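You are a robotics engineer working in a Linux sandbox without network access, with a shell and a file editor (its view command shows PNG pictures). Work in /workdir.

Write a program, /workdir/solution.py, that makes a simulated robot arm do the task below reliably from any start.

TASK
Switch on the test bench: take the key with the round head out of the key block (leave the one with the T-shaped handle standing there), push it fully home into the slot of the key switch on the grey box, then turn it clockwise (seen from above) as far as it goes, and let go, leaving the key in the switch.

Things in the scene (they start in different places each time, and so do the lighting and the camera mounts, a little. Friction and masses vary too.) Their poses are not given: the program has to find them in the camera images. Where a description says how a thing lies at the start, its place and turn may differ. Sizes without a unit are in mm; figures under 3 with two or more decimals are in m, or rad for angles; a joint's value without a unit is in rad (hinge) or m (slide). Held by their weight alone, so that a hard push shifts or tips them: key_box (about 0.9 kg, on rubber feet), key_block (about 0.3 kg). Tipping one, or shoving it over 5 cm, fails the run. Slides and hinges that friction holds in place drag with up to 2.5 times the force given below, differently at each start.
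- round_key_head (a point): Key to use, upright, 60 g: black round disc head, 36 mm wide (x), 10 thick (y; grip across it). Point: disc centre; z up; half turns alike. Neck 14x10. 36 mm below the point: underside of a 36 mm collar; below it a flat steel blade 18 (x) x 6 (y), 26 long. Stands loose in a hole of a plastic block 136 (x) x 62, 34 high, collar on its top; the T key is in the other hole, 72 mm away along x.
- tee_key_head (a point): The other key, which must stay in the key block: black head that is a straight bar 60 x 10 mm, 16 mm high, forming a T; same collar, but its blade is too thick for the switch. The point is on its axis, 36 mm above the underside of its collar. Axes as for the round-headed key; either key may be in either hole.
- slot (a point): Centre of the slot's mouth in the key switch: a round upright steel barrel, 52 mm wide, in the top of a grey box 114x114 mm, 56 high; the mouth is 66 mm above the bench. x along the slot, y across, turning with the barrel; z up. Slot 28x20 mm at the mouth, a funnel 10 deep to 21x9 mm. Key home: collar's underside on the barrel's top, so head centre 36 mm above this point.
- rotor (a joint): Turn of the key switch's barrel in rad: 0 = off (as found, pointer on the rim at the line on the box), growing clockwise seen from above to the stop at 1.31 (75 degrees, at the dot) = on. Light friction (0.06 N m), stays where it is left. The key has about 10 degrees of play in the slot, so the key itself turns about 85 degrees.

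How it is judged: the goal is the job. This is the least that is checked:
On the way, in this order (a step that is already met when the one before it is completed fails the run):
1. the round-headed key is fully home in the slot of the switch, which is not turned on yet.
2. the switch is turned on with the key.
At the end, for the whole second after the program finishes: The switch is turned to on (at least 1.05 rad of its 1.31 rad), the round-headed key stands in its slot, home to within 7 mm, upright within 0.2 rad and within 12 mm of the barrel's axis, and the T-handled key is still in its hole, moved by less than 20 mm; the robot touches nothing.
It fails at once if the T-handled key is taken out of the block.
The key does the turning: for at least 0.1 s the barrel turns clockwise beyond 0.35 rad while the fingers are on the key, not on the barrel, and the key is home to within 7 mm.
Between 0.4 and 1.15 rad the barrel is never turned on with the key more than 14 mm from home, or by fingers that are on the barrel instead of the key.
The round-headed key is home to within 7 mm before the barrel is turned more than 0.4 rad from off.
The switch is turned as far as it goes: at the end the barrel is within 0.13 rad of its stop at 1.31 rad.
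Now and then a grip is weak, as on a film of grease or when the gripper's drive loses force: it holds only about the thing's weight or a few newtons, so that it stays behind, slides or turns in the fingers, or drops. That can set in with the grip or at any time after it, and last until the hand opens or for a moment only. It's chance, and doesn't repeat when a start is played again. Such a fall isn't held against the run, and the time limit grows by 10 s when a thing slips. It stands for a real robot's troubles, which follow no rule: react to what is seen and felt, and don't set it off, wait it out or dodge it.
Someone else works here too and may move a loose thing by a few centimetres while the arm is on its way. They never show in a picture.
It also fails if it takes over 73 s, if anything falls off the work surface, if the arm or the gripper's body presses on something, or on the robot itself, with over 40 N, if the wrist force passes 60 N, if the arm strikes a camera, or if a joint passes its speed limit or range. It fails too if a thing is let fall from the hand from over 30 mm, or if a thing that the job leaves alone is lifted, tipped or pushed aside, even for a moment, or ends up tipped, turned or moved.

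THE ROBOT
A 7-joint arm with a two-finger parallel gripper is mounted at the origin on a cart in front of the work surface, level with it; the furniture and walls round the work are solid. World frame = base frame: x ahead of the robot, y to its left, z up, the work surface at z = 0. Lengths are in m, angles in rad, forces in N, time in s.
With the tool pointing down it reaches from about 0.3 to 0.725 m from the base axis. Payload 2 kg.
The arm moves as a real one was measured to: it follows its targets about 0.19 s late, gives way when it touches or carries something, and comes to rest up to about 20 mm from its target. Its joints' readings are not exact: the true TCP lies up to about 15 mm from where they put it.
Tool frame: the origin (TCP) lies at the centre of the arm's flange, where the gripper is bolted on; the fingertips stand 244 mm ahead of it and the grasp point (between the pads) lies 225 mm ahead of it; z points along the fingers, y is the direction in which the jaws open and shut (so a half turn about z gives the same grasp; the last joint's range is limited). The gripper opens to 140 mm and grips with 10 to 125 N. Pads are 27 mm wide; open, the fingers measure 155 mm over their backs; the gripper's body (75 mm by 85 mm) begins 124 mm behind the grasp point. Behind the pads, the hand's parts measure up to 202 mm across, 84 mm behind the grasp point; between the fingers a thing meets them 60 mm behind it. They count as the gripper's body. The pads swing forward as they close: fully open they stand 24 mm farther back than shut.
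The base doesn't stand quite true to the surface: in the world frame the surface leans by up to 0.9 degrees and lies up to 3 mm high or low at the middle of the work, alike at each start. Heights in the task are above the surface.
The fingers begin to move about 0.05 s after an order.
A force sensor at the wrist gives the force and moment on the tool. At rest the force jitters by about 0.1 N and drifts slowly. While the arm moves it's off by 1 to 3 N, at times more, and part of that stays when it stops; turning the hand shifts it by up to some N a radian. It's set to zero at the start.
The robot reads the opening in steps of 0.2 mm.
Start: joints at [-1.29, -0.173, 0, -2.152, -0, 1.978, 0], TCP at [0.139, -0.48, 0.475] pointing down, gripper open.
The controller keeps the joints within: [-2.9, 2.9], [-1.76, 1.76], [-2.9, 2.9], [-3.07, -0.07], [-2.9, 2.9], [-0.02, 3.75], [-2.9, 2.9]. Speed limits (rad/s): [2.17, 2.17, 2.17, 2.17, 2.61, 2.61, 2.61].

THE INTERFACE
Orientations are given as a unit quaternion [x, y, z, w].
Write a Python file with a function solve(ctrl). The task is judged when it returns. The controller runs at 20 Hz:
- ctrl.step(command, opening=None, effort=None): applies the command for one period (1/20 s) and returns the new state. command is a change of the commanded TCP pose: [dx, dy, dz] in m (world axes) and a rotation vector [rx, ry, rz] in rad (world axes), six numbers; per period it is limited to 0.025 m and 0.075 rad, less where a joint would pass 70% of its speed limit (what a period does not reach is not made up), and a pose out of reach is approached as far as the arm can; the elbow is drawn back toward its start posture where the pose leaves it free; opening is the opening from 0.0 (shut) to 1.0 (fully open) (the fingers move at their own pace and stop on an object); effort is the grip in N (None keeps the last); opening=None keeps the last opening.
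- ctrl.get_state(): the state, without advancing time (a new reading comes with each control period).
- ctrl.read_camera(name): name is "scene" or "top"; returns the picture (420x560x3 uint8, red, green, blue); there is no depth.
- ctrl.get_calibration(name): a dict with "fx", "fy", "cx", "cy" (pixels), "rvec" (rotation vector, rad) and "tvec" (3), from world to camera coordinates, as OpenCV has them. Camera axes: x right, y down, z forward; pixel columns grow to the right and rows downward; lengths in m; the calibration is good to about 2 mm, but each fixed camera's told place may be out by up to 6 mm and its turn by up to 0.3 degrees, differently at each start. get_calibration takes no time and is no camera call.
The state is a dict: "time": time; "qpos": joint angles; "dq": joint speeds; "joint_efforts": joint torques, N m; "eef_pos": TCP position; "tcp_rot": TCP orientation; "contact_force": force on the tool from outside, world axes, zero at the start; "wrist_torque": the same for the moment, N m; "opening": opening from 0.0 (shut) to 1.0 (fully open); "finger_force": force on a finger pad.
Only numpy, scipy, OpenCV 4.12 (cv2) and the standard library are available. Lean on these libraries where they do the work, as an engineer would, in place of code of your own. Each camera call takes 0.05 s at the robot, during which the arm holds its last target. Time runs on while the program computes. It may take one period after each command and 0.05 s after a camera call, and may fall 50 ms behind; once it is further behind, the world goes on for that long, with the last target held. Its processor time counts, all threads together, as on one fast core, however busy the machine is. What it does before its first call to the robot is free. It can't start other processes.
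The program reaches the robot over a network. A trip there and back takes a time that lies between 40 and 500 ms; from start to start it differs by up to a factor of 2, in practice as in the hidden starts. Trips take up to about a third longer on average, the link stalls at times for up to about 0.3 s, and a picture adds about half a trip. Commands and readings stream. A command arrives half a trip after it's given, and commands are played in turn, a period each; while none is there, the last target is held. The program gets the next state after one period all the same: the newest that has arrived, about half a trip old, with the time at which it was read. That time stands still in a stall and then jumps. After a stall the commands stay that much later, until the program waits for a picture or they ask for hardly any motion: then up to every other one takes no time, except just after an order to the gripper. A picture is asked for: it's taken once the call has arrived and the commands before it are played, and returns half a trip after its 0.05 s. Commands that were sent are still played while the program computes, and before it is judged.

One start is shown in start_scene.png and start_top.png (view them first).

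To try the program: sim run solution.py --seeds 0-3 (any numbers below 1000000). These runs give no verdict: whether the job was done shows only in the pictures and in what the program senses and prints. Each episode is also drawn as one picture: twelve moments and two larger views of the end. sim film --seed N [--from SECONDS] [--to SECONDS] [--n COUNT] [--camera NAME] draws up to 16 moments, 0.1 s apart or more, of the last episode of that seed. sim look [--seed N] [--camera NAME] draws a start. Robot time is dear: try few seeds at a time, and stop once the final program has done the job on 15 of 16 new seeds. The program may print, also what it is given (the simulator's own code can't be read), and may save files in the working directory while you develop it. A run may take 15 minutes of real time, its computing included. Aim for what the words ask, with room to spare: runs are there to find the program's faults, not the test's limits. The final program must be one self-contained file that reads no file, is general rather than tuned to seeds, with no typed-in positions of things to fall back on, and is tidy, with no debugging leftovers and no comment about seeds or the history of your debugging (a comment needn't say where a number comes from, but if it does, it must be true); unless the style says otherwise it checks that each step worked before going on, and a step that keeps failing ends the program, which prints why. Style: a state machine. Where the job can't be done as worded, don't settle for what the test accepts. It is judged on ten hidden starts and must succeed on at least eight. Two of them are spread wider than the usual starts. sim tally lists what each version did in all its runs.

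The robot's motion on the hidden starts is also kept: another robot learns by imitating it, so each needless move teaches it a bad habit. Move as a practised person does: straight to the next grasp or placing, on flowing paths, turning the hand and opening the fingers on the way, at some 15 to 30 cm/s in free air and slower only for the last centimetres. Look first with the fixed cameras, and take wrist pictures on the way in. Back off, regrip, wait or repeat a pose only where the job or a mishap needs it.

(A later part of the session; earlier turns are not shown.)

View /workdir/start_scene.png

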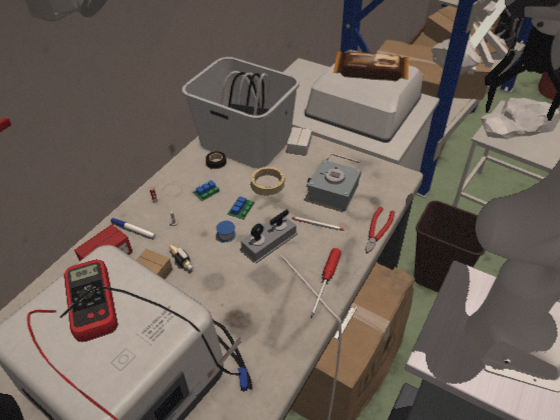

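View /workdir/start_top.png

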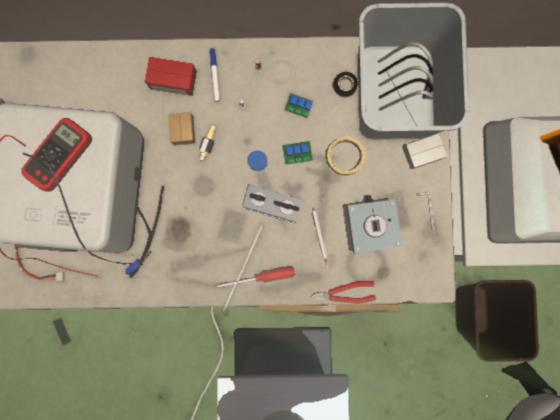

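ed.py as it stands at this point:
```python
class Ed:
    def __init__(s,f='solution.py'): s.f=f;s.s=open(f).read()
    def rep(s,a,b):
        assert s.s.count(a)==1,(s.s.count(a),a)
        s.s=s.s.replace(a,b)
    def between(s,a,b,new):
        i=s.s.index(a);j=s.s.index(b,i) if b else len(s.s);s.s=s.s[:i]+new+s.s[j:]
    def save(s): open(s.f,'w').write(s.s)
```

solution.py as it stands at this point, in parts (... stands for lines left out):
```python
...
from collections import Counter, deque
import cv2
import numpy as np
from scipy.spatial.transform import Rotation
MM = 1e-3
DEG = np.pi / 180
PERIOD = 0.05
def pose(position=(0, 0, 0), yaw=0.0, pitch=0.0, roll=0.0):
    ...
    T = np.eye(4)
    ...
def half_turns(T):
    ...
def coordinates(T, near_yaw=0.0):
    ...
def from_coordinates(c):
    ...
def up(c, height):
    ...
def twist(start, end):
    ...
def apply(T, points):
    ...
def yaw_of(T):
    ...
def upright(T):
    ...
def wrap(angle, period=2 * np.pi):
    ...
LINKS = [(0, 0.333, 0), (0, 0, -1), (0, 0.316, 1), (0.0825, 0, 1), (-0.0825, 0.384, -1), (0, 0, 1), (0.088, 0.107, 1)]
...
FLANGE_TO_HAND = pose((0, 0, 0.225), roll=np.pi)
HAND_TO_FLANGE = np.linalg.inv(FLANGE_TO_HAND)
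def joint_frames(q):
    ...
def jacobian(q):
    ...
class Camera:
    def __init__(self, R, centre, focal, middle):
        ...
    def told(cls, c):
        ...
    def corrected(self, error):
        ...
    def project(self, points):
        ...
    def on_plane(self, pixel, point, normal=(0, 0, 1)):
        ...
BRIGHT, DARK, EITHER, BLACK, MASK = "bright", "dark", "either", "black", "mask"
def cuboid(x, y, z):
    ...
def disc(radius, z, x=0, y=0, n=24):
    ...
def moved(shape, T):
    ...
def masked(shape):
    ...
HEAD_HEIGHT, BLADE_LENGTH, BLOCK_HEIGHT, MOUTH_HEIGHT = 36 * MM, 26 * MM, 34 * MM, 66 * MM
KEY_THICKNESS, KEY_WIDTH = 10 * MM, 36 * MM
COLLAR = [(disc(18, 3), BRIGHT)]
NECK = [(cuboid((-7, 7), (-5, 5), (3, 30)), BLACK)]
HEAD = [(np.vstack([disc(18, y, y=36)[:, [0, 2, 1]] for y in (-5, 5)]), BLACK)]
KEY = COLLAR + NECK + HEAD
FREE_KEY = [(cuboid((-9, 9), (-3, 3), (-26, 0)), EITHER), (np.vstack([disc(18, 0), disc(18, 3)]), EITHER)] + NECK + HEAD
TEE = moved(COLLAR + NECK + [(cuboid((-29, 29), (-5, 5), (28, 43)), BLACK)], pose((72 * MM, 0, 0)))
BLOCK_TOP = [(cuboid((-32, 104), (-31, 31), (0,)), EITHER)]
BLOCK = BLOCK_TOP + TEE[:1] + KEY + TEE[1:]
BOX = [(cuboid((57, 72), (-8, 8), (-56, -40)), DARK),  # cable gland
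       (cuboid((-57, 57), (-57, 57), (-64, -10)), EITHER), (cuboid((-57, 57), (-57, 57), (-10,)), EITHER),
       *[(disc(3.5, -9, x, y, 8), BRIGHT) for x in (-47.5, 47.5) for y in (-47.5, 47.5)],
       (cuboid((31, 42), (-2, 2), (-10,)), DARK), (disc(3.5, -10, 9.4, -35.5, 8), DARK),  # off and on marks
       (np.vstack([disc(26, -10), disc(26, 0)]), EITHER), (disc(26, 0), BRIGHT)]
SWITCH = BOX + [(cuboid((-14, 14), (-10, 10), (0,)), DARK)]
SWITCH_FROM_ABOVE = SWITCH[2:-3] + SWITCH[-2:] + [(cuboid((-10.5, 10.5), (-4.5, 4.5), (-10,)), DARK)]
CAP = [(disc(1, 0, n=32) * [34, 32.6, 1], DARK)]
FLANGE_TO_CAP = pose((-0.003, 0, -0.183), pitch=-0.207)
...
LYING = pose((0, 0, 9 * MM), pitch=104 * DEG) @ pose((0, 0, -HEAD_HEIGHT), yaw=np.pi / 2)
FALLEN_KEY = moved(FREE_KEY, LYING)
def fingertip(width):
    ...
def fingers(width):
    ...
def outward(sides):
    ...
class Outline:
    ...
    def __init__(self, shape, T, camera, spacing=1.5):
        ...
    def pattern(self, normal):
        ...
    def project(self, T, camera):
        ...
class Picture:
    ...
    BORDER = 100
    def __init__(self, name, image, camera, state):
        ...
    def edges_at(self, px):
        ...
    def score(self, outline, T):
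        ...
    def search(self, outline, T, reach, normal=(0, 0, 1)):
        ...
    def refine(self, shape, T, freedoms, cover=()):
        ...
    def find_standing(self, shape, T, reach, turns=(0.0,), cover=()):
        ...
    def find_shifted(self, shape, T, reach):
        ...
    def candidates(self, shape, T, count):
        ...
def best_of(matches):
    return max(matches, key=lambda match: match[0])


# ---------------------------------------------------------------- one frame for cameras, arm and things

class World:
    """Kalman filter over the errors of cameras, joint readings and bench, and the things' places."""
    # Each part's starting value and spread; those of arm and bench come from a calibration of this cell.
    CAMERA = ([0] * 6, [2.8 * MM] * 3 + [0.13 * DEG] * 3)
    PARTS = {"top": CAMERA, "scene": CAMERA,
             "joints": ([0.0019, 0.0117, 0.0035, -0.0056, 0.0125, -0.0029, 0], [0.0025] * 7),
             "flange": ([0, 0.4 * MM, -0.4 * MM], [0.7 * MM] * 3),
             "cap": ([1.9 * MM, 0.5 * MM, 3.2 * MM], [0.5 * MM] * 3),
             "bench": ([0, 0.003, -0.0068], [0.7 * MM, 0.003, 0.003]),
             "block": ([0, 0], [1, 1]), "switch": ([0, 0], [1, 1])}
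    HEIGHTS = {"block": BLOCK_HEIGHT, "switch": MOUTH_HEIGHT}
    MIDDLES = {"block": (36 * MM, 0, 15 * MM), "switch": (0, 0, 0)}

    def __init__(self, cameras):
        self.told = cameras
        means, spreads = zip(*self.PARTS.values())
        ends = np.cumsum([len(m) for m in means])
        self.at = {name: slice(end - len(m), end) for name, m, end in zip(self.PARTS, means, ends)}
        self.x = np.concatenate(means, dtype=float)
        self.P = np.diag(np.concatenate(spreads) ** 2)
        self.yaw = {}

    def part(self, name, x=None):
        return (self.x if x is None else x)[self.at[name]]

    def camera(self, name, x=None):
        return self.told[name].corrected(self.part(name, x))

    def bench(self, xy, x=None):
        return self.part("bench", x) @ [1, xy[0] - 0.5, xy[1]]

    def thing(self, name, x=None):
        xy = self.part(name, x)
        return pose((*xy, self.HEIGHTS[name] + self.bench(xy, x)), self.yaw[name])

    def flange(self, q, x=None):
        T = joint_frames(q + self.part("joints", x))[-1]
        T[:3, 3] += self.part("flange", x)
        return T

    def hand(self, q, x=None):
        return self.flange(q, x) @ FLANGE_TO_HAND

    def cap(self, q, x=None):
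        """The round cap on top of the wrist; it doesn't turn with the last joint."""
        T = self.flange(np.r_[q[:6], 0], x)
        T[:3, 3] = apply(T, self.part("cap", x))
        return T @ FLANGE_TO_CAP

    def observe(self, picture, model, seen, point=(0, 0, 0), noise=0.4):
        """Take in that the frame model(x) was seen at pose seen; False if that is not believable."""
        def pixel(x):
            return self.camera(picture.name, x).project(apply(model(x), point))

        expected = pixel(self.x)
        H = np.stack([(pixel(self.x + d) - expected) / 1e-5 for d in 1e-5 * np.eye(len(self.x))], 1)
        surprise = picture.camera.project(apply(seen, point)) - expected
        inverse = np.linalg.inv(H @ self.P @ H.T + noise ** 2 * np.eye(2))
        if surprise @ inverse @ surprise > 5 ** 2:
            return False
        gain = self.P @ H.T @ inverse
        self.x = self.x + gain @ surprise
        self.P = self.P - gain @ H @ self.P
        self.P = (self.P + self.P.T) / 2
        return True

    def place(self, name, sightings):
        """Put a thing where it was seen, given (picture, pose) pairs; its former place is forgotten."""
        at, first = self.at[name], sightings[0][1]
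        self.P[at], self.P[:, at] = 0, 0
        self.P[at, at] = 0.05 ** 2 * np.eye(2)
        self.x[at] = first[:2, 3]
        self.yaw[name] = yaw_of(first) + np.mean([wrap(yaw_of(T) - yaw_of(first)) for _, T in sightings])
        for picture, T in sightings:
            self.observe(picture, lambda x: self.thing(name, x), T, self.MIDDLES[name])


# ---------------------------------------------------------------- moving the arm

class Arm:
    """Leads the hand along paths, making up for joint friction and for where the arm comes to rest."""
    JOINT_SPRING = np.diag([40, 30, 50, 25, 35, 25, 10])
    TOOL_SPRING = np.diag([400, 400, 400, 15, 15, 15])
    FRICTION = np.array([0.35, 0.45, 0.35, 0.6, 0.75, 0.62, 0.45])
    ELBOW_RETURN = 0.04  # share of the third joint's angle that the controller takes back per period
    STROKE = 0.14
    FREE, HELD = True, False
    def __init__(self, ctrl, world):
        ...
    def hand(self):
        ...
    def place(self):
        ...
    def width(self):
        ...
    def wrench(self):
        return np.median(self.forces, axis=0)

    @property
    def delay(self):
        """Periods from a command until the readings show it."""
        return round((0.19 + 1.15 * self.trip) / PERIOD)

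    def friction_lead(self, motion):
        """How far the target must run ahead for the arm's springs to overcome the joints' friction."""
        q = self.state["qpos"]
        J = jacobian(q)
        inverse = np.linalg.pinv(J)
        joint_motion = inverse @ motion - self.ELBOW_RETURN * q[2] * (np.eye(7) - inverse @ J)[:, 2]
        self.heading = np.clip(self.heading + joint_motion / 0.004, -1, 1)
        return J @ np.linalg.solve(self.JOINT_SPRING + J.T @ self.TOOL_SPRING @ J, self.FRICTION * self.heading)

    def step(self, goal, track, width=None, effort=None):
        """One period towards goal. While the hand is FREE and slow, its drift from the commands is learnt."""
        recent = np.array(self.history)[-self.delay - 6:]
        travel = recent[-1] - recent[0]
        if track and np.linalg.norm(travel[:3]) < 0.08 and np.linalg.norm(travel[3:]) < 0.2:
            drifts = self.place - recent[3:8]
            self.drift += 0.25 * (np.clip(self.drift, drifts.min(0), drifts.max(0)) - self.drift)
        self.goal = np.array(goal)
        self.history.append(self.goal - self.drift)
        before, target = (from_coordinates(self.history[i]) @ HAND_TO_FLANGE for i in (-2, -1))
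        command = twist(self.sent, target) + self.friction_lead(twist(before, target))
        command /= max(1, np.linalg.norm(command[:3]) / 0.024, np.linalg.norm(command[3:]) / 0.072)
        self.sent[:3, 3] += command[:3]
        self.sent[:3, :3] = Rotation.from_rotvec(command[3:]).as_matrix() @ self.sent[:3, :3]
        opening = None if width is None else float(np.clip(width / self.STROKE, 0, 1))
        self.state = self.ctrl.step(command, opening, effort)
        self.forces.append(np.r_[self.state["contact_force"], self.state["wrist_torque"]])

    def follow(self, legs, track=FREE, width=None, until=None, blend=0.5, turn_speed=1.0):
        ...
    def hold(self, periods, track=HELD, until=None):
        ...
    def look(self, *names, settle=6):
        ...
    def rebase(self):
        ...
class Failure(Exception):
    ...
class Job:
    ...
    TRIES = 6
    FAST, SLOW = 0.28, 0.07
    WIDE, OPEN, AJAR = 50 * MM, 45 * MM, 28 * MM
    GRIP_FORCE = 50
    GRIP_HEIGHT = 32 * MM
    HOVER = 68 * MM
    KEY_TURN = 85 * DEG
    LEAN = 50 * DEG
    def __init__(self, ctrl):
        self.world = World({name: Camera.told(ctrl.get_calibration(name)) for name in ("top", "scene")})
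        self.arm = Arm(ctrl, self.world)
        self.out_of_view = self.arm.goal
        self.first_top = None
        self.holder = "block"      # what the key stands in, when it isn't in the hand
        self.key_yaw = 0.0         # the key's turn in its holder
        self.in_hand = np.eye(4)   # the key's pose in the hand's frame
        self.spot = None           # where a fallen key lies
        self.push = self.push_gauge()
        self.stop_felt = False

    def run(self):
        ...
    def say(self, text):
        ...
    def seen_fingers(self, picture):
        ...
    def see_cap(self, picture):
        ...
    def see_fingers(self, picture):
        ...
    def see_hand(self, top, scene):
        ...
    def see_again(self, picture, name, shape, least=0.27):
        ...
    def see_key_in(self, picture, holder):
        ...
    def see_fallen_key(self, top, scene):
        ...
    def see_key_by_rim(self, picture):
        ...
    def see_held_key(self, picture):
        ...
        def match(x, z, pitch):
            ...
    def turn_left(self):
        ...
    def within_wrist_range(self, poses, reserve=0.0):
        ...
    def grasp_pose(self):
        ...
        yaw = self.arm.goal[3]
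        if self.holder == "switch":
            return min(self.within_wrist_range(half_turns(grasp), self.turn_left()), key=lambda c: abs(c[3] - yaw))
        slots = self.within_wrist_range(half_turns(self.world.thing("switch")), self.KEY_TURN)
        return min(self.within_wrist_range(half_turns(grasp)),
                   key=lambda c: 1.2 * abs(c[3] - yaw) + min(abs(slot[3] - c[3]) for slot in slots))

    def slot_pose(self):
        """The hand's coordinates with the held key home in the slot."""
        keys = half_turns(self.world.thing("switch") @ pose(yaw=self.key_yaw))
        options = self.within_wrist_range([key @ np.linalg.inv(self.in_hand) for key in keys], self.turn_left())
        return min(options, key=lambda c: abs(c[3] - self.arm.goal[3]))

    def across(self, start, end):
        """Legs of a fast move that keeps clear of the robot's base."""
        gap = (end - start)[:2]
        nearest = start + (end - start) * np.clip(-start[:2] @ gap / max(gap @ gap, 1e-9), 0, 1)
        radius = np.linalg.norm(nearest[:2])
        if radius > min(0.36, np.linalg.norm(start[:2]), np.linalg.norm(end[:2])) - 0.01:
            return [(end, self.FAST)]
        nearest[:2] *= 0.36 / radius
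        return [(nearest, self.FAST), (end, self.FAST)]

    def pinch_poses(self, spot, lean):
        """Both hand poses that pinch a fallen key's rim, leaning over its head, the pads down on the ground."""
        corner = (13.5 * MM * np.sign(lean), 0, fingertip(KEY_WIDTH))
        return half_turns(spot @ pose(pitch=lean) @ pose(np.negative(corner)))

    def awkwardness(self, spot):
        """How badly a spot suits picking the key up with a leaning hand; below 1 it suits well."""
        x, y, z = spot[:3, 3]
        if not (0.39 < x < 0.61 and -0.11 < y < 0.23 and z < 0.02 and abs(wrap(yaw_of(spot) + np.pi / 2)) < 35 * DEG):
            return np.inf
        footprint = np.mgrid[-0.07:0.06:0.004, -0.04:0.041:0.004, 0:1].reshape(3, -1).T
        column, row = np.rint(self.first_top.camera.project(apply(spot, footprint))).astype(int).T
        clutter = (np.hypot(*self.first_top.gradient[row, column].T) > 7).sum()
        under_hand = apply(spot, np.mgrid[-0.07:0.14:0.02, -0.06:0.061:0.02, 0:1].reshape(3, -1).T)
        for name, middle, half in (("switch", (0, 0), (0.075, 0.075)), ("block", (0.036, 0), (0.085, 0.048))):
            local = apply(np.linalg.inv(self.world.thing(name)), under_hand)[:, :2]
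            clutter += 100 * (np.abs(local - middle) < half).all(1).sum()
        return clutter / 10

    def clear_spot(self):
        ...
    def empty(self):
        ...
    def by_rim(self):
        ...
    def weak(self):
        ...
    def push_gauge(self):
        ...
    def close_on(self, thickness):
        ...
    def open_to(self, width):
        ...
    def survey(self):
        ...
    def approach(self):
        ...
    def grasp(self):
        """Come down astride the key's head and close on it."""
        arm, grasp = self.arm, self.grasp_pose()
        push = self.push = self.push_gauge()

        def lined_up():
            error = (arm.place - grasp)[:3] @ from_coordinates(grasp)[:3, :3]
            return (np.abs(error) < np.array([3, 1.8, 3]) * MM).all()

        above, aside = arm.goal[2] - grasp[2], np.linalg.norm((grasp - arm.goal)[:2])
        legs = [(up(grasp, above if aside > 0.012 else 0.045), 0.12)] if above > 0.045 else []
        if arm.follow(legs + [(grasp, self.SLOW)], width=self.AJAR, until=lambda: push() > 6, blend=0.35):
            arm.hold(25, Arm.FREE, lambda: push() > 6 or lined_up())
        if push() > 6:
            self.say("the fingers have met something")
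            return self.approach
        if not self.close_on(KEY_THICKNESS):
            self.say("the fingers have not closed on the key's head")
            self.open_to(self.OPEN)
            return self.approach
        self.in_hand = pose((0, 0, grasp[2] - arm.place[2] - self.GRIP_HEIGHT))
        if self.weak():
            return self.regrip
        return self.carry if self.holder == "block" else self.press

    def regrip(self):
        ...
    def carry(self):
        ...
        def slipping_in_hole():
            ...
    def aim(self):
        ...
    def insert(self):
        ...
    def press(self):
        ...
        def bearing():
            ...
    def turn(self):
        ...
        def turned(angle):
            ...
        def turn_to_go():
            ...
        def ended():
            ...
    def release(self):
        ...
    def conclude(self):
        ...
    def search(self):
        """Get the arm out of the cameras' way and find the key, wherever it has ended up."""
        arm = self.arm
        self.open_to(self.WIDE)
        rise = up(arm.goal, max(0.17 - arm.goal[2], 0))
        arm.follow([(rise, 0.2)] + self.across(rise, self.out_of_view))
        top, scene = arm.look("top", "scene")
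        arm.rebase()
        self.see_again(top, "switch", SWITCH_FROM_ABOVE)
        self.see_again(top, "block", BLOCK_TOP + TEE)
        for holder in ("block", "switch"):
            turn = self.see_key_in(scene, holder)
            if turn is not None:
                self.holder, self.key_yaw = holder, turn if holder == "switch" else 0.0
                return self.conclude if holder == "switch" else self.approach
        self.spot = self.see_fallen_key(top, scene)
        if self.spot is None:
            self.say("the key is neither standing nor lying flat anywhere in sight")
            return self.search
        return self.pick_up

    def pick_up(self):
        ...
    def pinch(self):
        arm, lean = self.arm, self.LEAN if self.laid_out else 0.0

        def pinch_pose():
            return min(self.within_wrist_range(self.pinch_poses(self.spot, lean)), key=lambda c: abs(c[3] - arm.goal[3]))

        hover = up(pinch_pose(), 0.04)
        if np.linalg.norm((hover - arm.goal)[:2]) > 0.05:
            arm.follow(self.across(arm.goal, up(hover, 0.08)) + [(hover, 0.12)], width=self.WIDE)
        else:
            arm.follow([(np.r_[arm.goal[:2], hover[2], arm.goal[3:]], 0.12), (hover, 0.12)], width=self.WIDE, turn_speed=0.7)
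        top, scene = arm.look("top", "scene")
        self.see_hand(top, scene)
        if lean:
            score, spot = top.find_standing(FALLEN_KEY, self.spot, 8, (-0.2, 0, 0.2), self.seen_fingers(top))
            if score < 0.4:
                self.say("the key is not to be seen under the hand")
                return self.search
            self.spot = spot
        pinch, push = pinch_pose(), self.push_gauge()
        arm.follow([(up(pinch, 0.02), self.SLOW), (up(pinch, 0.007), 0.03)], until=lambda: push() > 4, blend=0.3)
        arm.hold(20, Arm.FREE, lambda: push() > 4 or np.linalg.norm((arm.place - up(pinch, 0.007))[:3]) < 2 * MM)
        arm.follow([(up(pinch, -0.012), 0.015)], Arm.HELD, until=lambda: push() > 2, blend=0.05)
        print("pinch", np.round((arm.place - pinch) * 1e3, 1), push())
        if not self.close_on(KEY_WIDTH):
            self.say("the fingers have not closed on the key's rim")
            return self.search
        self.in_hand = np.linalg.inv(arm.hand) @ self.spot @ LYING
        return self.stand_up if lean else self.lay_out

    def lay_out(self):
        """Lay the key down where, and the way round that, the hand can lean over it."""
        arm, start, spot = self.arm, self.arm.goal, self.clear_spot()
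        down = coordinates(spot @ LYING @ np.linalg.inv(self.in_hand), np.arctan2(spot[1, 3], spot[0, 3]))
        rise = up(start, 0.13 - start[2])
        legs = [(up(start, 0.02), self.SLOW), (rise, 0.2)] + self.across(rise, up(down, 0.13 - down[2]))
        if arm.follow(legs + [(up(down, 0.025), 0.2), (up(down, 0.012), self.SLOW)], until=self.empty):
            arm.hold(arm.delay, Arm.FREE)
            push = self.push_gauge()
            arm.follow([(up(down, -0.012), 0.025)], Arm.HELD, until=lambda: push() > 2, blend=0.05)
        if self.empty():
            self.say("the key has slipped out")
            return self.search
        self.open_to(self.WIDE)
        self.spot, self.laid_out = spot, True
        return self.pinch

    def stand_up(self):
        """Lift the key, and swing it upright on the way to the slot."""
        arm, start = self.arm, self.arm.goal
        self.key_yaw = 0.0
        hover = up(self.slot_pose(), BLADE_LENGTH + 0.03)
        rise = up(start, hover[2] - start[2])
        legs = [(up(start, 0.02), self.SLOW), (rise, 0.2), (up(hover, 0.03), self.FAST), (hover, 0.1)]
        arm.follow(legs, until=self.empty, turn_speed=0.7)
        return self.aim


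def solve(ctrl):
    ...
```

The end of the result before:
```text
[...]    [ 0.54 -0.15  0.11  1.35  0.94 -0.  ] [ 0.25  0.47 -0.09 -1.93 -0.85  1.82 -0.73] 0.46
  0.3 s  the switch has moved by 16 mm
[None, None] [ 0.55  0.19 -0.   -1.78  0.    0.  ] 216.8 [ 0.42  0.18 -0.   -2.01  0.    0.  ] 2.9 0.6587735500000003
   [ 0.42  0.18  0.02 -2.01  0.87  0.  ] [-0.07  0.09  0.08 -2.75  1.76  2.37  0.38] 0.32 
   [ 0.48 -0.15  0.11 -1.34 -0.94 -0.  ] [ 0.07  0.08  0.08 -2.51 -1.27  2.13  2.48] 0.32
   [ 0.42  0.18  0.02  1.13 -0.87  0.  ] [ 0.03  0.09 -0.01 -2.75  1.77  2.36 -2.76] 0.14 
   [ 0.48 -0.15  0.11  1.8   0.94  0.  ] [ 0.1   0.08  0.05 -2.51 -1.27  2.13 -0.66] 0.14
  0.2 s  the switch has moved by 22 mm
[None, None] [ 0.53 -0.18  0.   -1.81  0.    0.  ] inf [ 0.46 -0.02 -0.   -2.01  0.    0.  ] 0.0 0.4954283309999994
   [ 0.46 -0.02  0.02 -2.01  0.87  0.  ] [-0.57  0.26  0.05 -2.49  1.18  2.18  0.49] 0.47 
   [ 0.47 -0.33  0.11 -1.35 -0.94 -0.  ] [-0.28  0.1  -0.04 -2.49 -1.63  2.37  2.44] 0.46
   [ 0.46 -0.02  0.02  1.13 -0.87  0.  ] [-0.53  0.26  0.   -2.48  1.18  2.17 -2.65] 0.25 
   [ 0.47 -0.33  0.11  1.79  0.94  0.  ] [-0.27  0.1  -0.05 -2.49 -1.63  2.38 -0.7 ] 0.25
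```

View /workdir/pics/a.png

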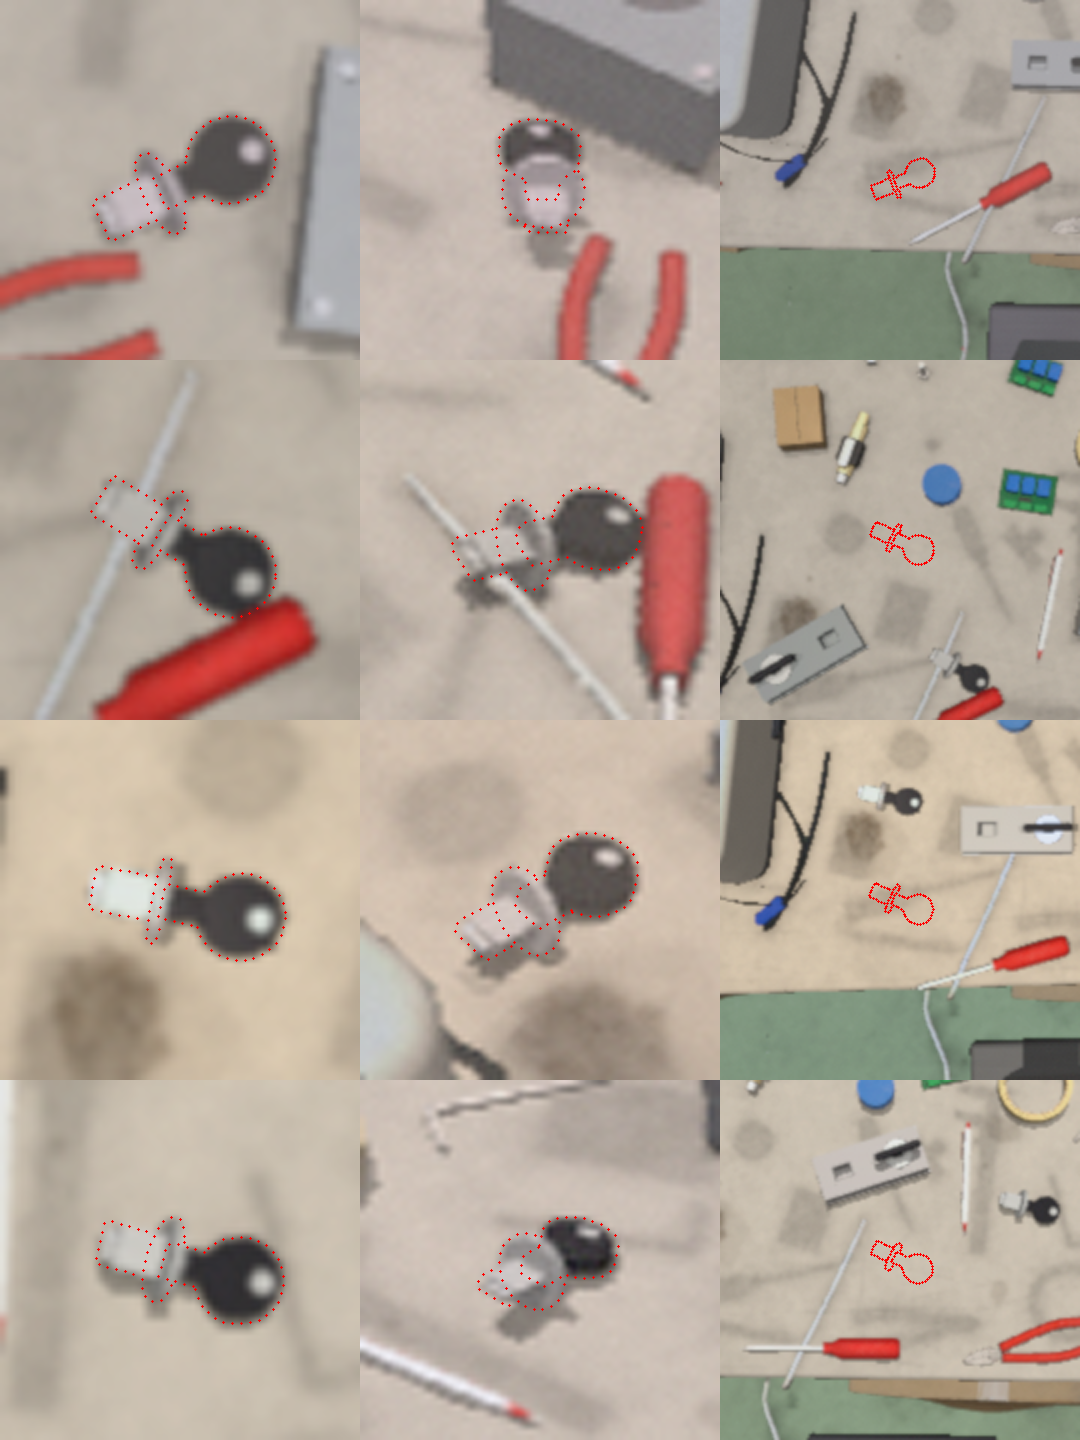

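```bash
cd /workdir; python3 - <<'E'
from ed import Ed
e=Ed()
e.between("    def friction_lead(","    def step(self, goal",'''    def joint_motion(self, q, motion):
        """What the controller makes of one period's motion of the flange."""
        J = jacobian(q)
        inverse = np.linalg.pinv(J)
        return inverse @ motion - self.ELBOW_RETURN * q[2] * (np.eye(7) - inverse @ J)[:, 2]

    def joint_margin(self, waypoints):
        """How near a path through these coordinates would come to a joint's limit."""
        q, margin = self.state["qpos"], np.inf
        for start, end in zip([self.goal] + waypoints, waypoints):
            for c in np.linspace(start, end, 40):
                q = q + self.joint_motion(q, twist(joint_frames(q)[-1], from_coordinates(c) @ HAND_TO_FLANGE))
                margin = min(margin, (q - self.LIMITS[0]).min(), (self.LIMITS[1] - q).min())
        return margin

    def friction_lead(self, motion):
        """How far the target must run ahead for the arm's springs to overcome the joints' friction."""
        q = self.state["qpos"]
        self.heading = np.clip(self.heading + self.joint_motion(q, motion) / 0.004, -1, 1)
        J = jacobian(q)
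        return J @ np.linalg.solve(self.JOINT_SPRING + J.T @ self.TOOL_SPRING @ J, self.FRICTION * self.heading)

''')
e.rep("    STROKE = 0.14\n","    LIMITS = np.array([[-2.9, -1.76, -2.9, -3.07, -2.9, -0.02, -2.9], [2.9, 1.76, 2.9, -0.07, 2.9, 3.75, 2.9]])\n    STROKE = 0.14\n")
e.between("    def slot_pose(","    def across(",'''    def slot_poses(self, in_hand):
        """Both hand poses that have a key, so held, home in the slot."""
        return [key @ np.linalg.inv(in_hand) for key in half_turns(self.world.thing("switch") @ pose(yaw=self.key_yaw))]

    def leaning_slot_pose(self, in_hand, near_yaw):
        """With the key held by its rim, the hand leans to the robot's left, over the open bench."""
        return coordinates(max(self.slot_poses(in_hand), key=lambda T: T[1, 2]), near_yaw)

    def slot_pose(self):
        yaw = self.arm.goal[3]
        if self.by_rim():
            return self.leaning_slot_pose(self.in_hand, yaw)
        return min(self.within_wrist_range(self.slot_poses(self.in_hand), self.turn_left()), key=lambda c: abs(c[3] - yaw))

''')
e.between("    def pinch_poses(","    def awkwardness(",'''    def pinch_pose(self):
        """The hand pinching the fallen key's rim, leaning over its head, with the pads down on the ground."""
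        corner = np.array([13.5 * MM * np.sign(self.lean), 0, fingertip(KEY_WIDTH)])

        def cost(c):
            turning = abs(c[3] - self.arm.goal[3])
            if not self.lean:
                return turning
            slot = self.leaning_slot_pose(np.linalg.inv(from_coordinates(c)) @ self.spot @ LYING, c[3])
            return turning - 100 * min(self.arm.joint_margin([c, slot]), 0.12)

        return min(self.within_wrist_range(half_turns(self.spot @ pose(pitch=self.lean) @ pose(-corner))), key=cost)

''')
e.between("        return self.pick_up\n","        if np.linalg.norm((hover - arm.goal)[:2]) > 0.05",'''        self.key_yaw, self.lean = 0.0, self.LEAN if self.awkwardness(self.spot) < 1 else 0.0
        return self.pinch

    def pinch(self):
        """Take the fallen key by the rim of its head: leaning over it if there is room, else from above."""
        arm, hover = self.arm, up(self.pinch_pose(), 0.04)
''')
e.rep("        if lean:\n","        if self.lean:\n")
e.rep("pinch, push = pinch_pose(),","pinch, push = self.pinch_pose(),")
e.rep("self.stand_up if lean else","self.stand_up if self.lean else")
e.rep("self.spot, self.laid_out = spot, True","self.spot, self.lean = spot, self.LEAN")
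e.rep("        self.key_yaw = 0.0\n        hover","        hover")
e.rep("        self.push = self.push_gauge()\n        self.stop","        self.lean = 0.0            # the hand's lean for picking it up\n        self.push = self.push_gauge()\n        self.stop")
e.save()
E
cat > run.sh <<'E'
sim run ${2:-dev.py} --seeds $1 | grep -v '^ *\(File\|try\|~\|state =\|raise\|Traceb\|printed\|$\)' | sed 's/(forces smoothed.*limit)//'
E
sh run.sh 6-9
```

```text
seed 6: ran (43.97 s, 1.0 s of it while the program computed)
  peaks : {'wrist_N': 15.86, 'joint_speed': 0.6}
      0.0 s  survey
      0.5 s  approach
      5.0 s  grasp
      7.1 s  carry
    drop at 0.24612506055678218
      9.1 s  the key has slipped out
      9.1 s  search
     12.7 s  pinch
    pinch [-0.6 -0.1 -0.1 -2.  -1.3 -2.5] 7.268350814556201
     20.7 s  lay_out
     26.1 s  pinch
    pinch [  1.8   1.3  -1.    8.6  -9.7 -14.4] 1.819777364193873
     32.5 s  stand_up
     37.0 s  aim
     38.0 s  the key or the slot is not to be seen
     38.0 s  aim
     38.9 s  the key or the slot is not to be seen
     38.9 s  aim
     39.8 s  the key or the slot is not to be seen
     39.8 s  aim
     40.7 s  the key or the slot is not to be seen
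     40.7 s  aim
     41.6 s  the key or the slot is not to be seen
     41.6 s  aim
     42.5 s  the key or the slot is not to be seen
    sol.Failure: the step 'aim' has not worked in 6 tries
    /workdir/data/r_471830236.pkl trip 0.13 bench [ 0.3  3.3 -6.7] cap [1.9 0.3 3. ] j [ 1.6 11.1  2.4 -5.4 11.9 -1.5  0. ]
seed 7: stopped at 73.00 s: out of time (73.0 s, 1.4 s of it while the program computed)
  peaks : {'wrist_N': 44.94, 'joint_speed': 0.46}
      0.0 s  survey
      0.6 s  approach
      5.4 s  grasp
      7.5 s  carry
    drop at 0.6950060957706723
     10.2 s  the key has slipped out
     10.2 s  search
     14.2 s  pinch
    pinch [ -9.3  -0.3  55.2  -8.4   5.3 -15.1] 4.18968856701324
     19.7 s  the fingers have not closed on the key's rim
     19.7 s  search
     24.1 s  the switch has moved by 7 mm
     24.1 s  pinch
    pinch [-3.6 -1.1 55.1 -6.  -2.2 -8.7] 5.326237538600493
     29.9 s  the fingers have not closed on the key's rim
     29.9 s  search
     34.3 s  the switch has moved by 4 mm
     34.3 s  pinch
    pinch [ -5.6  -1.1  55.1  -4.5  -1.8 -10.3] 6.136854296266149
     39.8 s  lay_out
     40.1 s  the key has slipped out
     40.1 s  search
     44.7 s  pinch
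    pinch [-3.9 -1.2 46.7 -2.5 -4.5 -5.8] 8.425665200857576
     50.4 s  the fingers have not closed on the key's rim
     50.4 s  search
     55.0 s  pinch
    pinch [ 0.2  0.7  8.4 -0.5  1.7 -0.2] 2.167089392788691
     61.5 s  the fingers have not closed on the key's rim
     61.5 s  search
     66.2 s  pinch
    pinch [ 0.3 -0.1  8.2 -4.4 -0.  -1. ] 2.3866827531896826
seed 8: ran (45.81 s, 0.82 s of it while the program computed)
  peaks : {'wrist_N': 19.91, 'joint_speed': 0.54}; upsets: ['key_box was moved 16 mm at 10.3 s']
      0.0 s  survey
      0.7 s  approach
      5.4 s  grasp
      7.7 s  carry
    drop at 0.3400746762465089
     10.0 s  the key has slipped out
     10.0 s  search
     14.0 s  the switch has moved by 16 mm
     14.0 s  the block has moved by 7 mm
     14.0 s  pinch
    pinch [ 0.1 -0.2 -0.8 -0.6 -0.6  1. ] 5.8484861021526475
     21.6 s  lay_out
     26.8 s  pinch
    pinch [ -5.7   3.6   0.6  -6.7  24.7 -11. ] 0.2439296584479307
     33.6 s  stand_up
     37.9 s  aim
     39.0 s  the key or the slot is not to be seen
     39.0 s  aim
     40.1 s  the key or the slot is not to be seen
     40.1 s  aim
     41.2 s  the key or the slot is not to be seen
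     41.2 s  aim
     42.2 s  the key or the slot is not to be seen
     42.2 s  aim
     43.4 s  the key or the slot is not to be seen
     43.4 s  aim
     44.4 s  the key or the slot is not to be seen
    sol.Failure: the step 'aim' has not worked in 6 tries
    /workdir/data/r_483042150.pkl trip 0.19 bench [ 0.3  3.  -6.7] cap [1.8 0.3 3.4] j [ 0.2 10.7  2.9 -5.9 12.1 -2.1  0. ]
seed 9: ran (82.19 s, 1.97 s of it while the program computed)
  peaks : {'wrist_N': 20.63, 'joint_speed': 0.72}; upsets: ['key_box was moved 22 mm at 10.3 s']
      0.0 s  survey
      0.5 s  approach
      4.9 s  the block has moved by 1 mm
      4.9 s  grasp
      7.0 s  carry
    drop at 0.30720258976682374
      9.1 s  the key has slipped out
      9.1 s  search
     12.6 s  the switch has moved by 22 mm
     12.6 s  the block has moved by 3 mm
     12.6 s  pinch
    pinch [-0.4  0.1 -0.9 -3.2 -0.7  1.7] 5.127937052036645
     19.7 s  lay_out
     23.8 s  pinch
    pinch [ 0.4  0.1 -1.1 -0.4  2.   0.3] 3.151810003242467
     30.1 s  stand_up
     31.2 s  aim
     32.0 s  the key has slipped out
     32.0 s  search
     35.8 s  the block has moved by 5 mm
     35.8 s  pinch
    pinch [ 0.2 -1.3 -1.1 -1.   0.1 -0.4] 5.259701139744349
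     43.1 s  stand_up
     47.7 s  aim
     48.5 s  the switch has moved by 25 mm
    [ -22.9    1.8  -33.5 1573.5   -3.7  935.7] [ -23.9   -1.6  -32.2 1573.5   -3.7  935.7]
     48.5 s  insert
     50.4 s  press
    insert [ -0.6  -2.2  26.3  -3.6 -25.4   6.5] [-1.00139255  1.01483657  5.03546058  0.64693242  0.26336788 -0.13359406]
     50.5 s  the key has not gone home
     51.7 s  aim
     52.6 s  the switch has moved by 24 mm
    [ -23.9   -1.6  -32.2 1573.5   -3.7  935.7] [-2.4000e+01  7.0000e-01 -3.1900e+01  1.5735e+03 -3.7000e+00  9.3570e+02]
     52.6 s  insert
     54.2 s  press
    insert [  2.   -0.7   0.8  -5.2 -18.9   6.6] [-2.34077658  2.85194638  5.2067038   0.94021719  0.49086621 -0.4255253 ]
     55.5 s  approach
     59.5 s  grasp
     60.5 s  the fingers have met something
     60.5 s  approach
     62.3 s  the fingers are not to be seen
     62.3 s  approach
     63.9 s  grasp
     66.4 s  press
    insert [ 0.9 -1.2 -0.3 -0.2 -5.9 -5.8] [-2.07641677  2.02364163  5.56040739  0.14929178  0.36933218 -0.01673068]
     67.1 s  turn
    turn -15.888296967571662 [ 4.35506606 -1.59425456  0.97206263 -0.56772899 -1.69709308  0.12196144] 0.1411560250652396
     71.0 s  the stop has not been felt
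     71.0 s  release
     72.8 s  the key is not to be seen in the switch
     72.8 s  search
     75.8 s  the key is neither standing nor lying flat anywhere in sight
     75.8 s  search
     77.4 s  the key is neither standing nor lying flat anywhere in sight
     77.4 s  search
     79.0 s  the key is neither standing nor lying flat anywhere in sight
     79.0 s  search
     80.6 s  the key is neither standing nor lying flat anywhere in sight
    sol.Failure: the step 'search' has not worked in 6 tries
    /workdir/data/r_605999242.pkl trip 0.14 bench [ 0.   3.2 -6. ] cap [2.  0.3 3.2] j [ 1.8 12.1  3.1 -5.2 12.8 -2.1  0. ]
seed 6 drawn, picture: /workdir/pics/film_23_6.png
seed 7 drawn, picture: /workdir/pics/film_23_7.png
seed 8 drawn, picture: /workdir/pics/film_23_8.png
seed 9 drawn, picture: /workdir/pics/film_23_9.png
4 run
```

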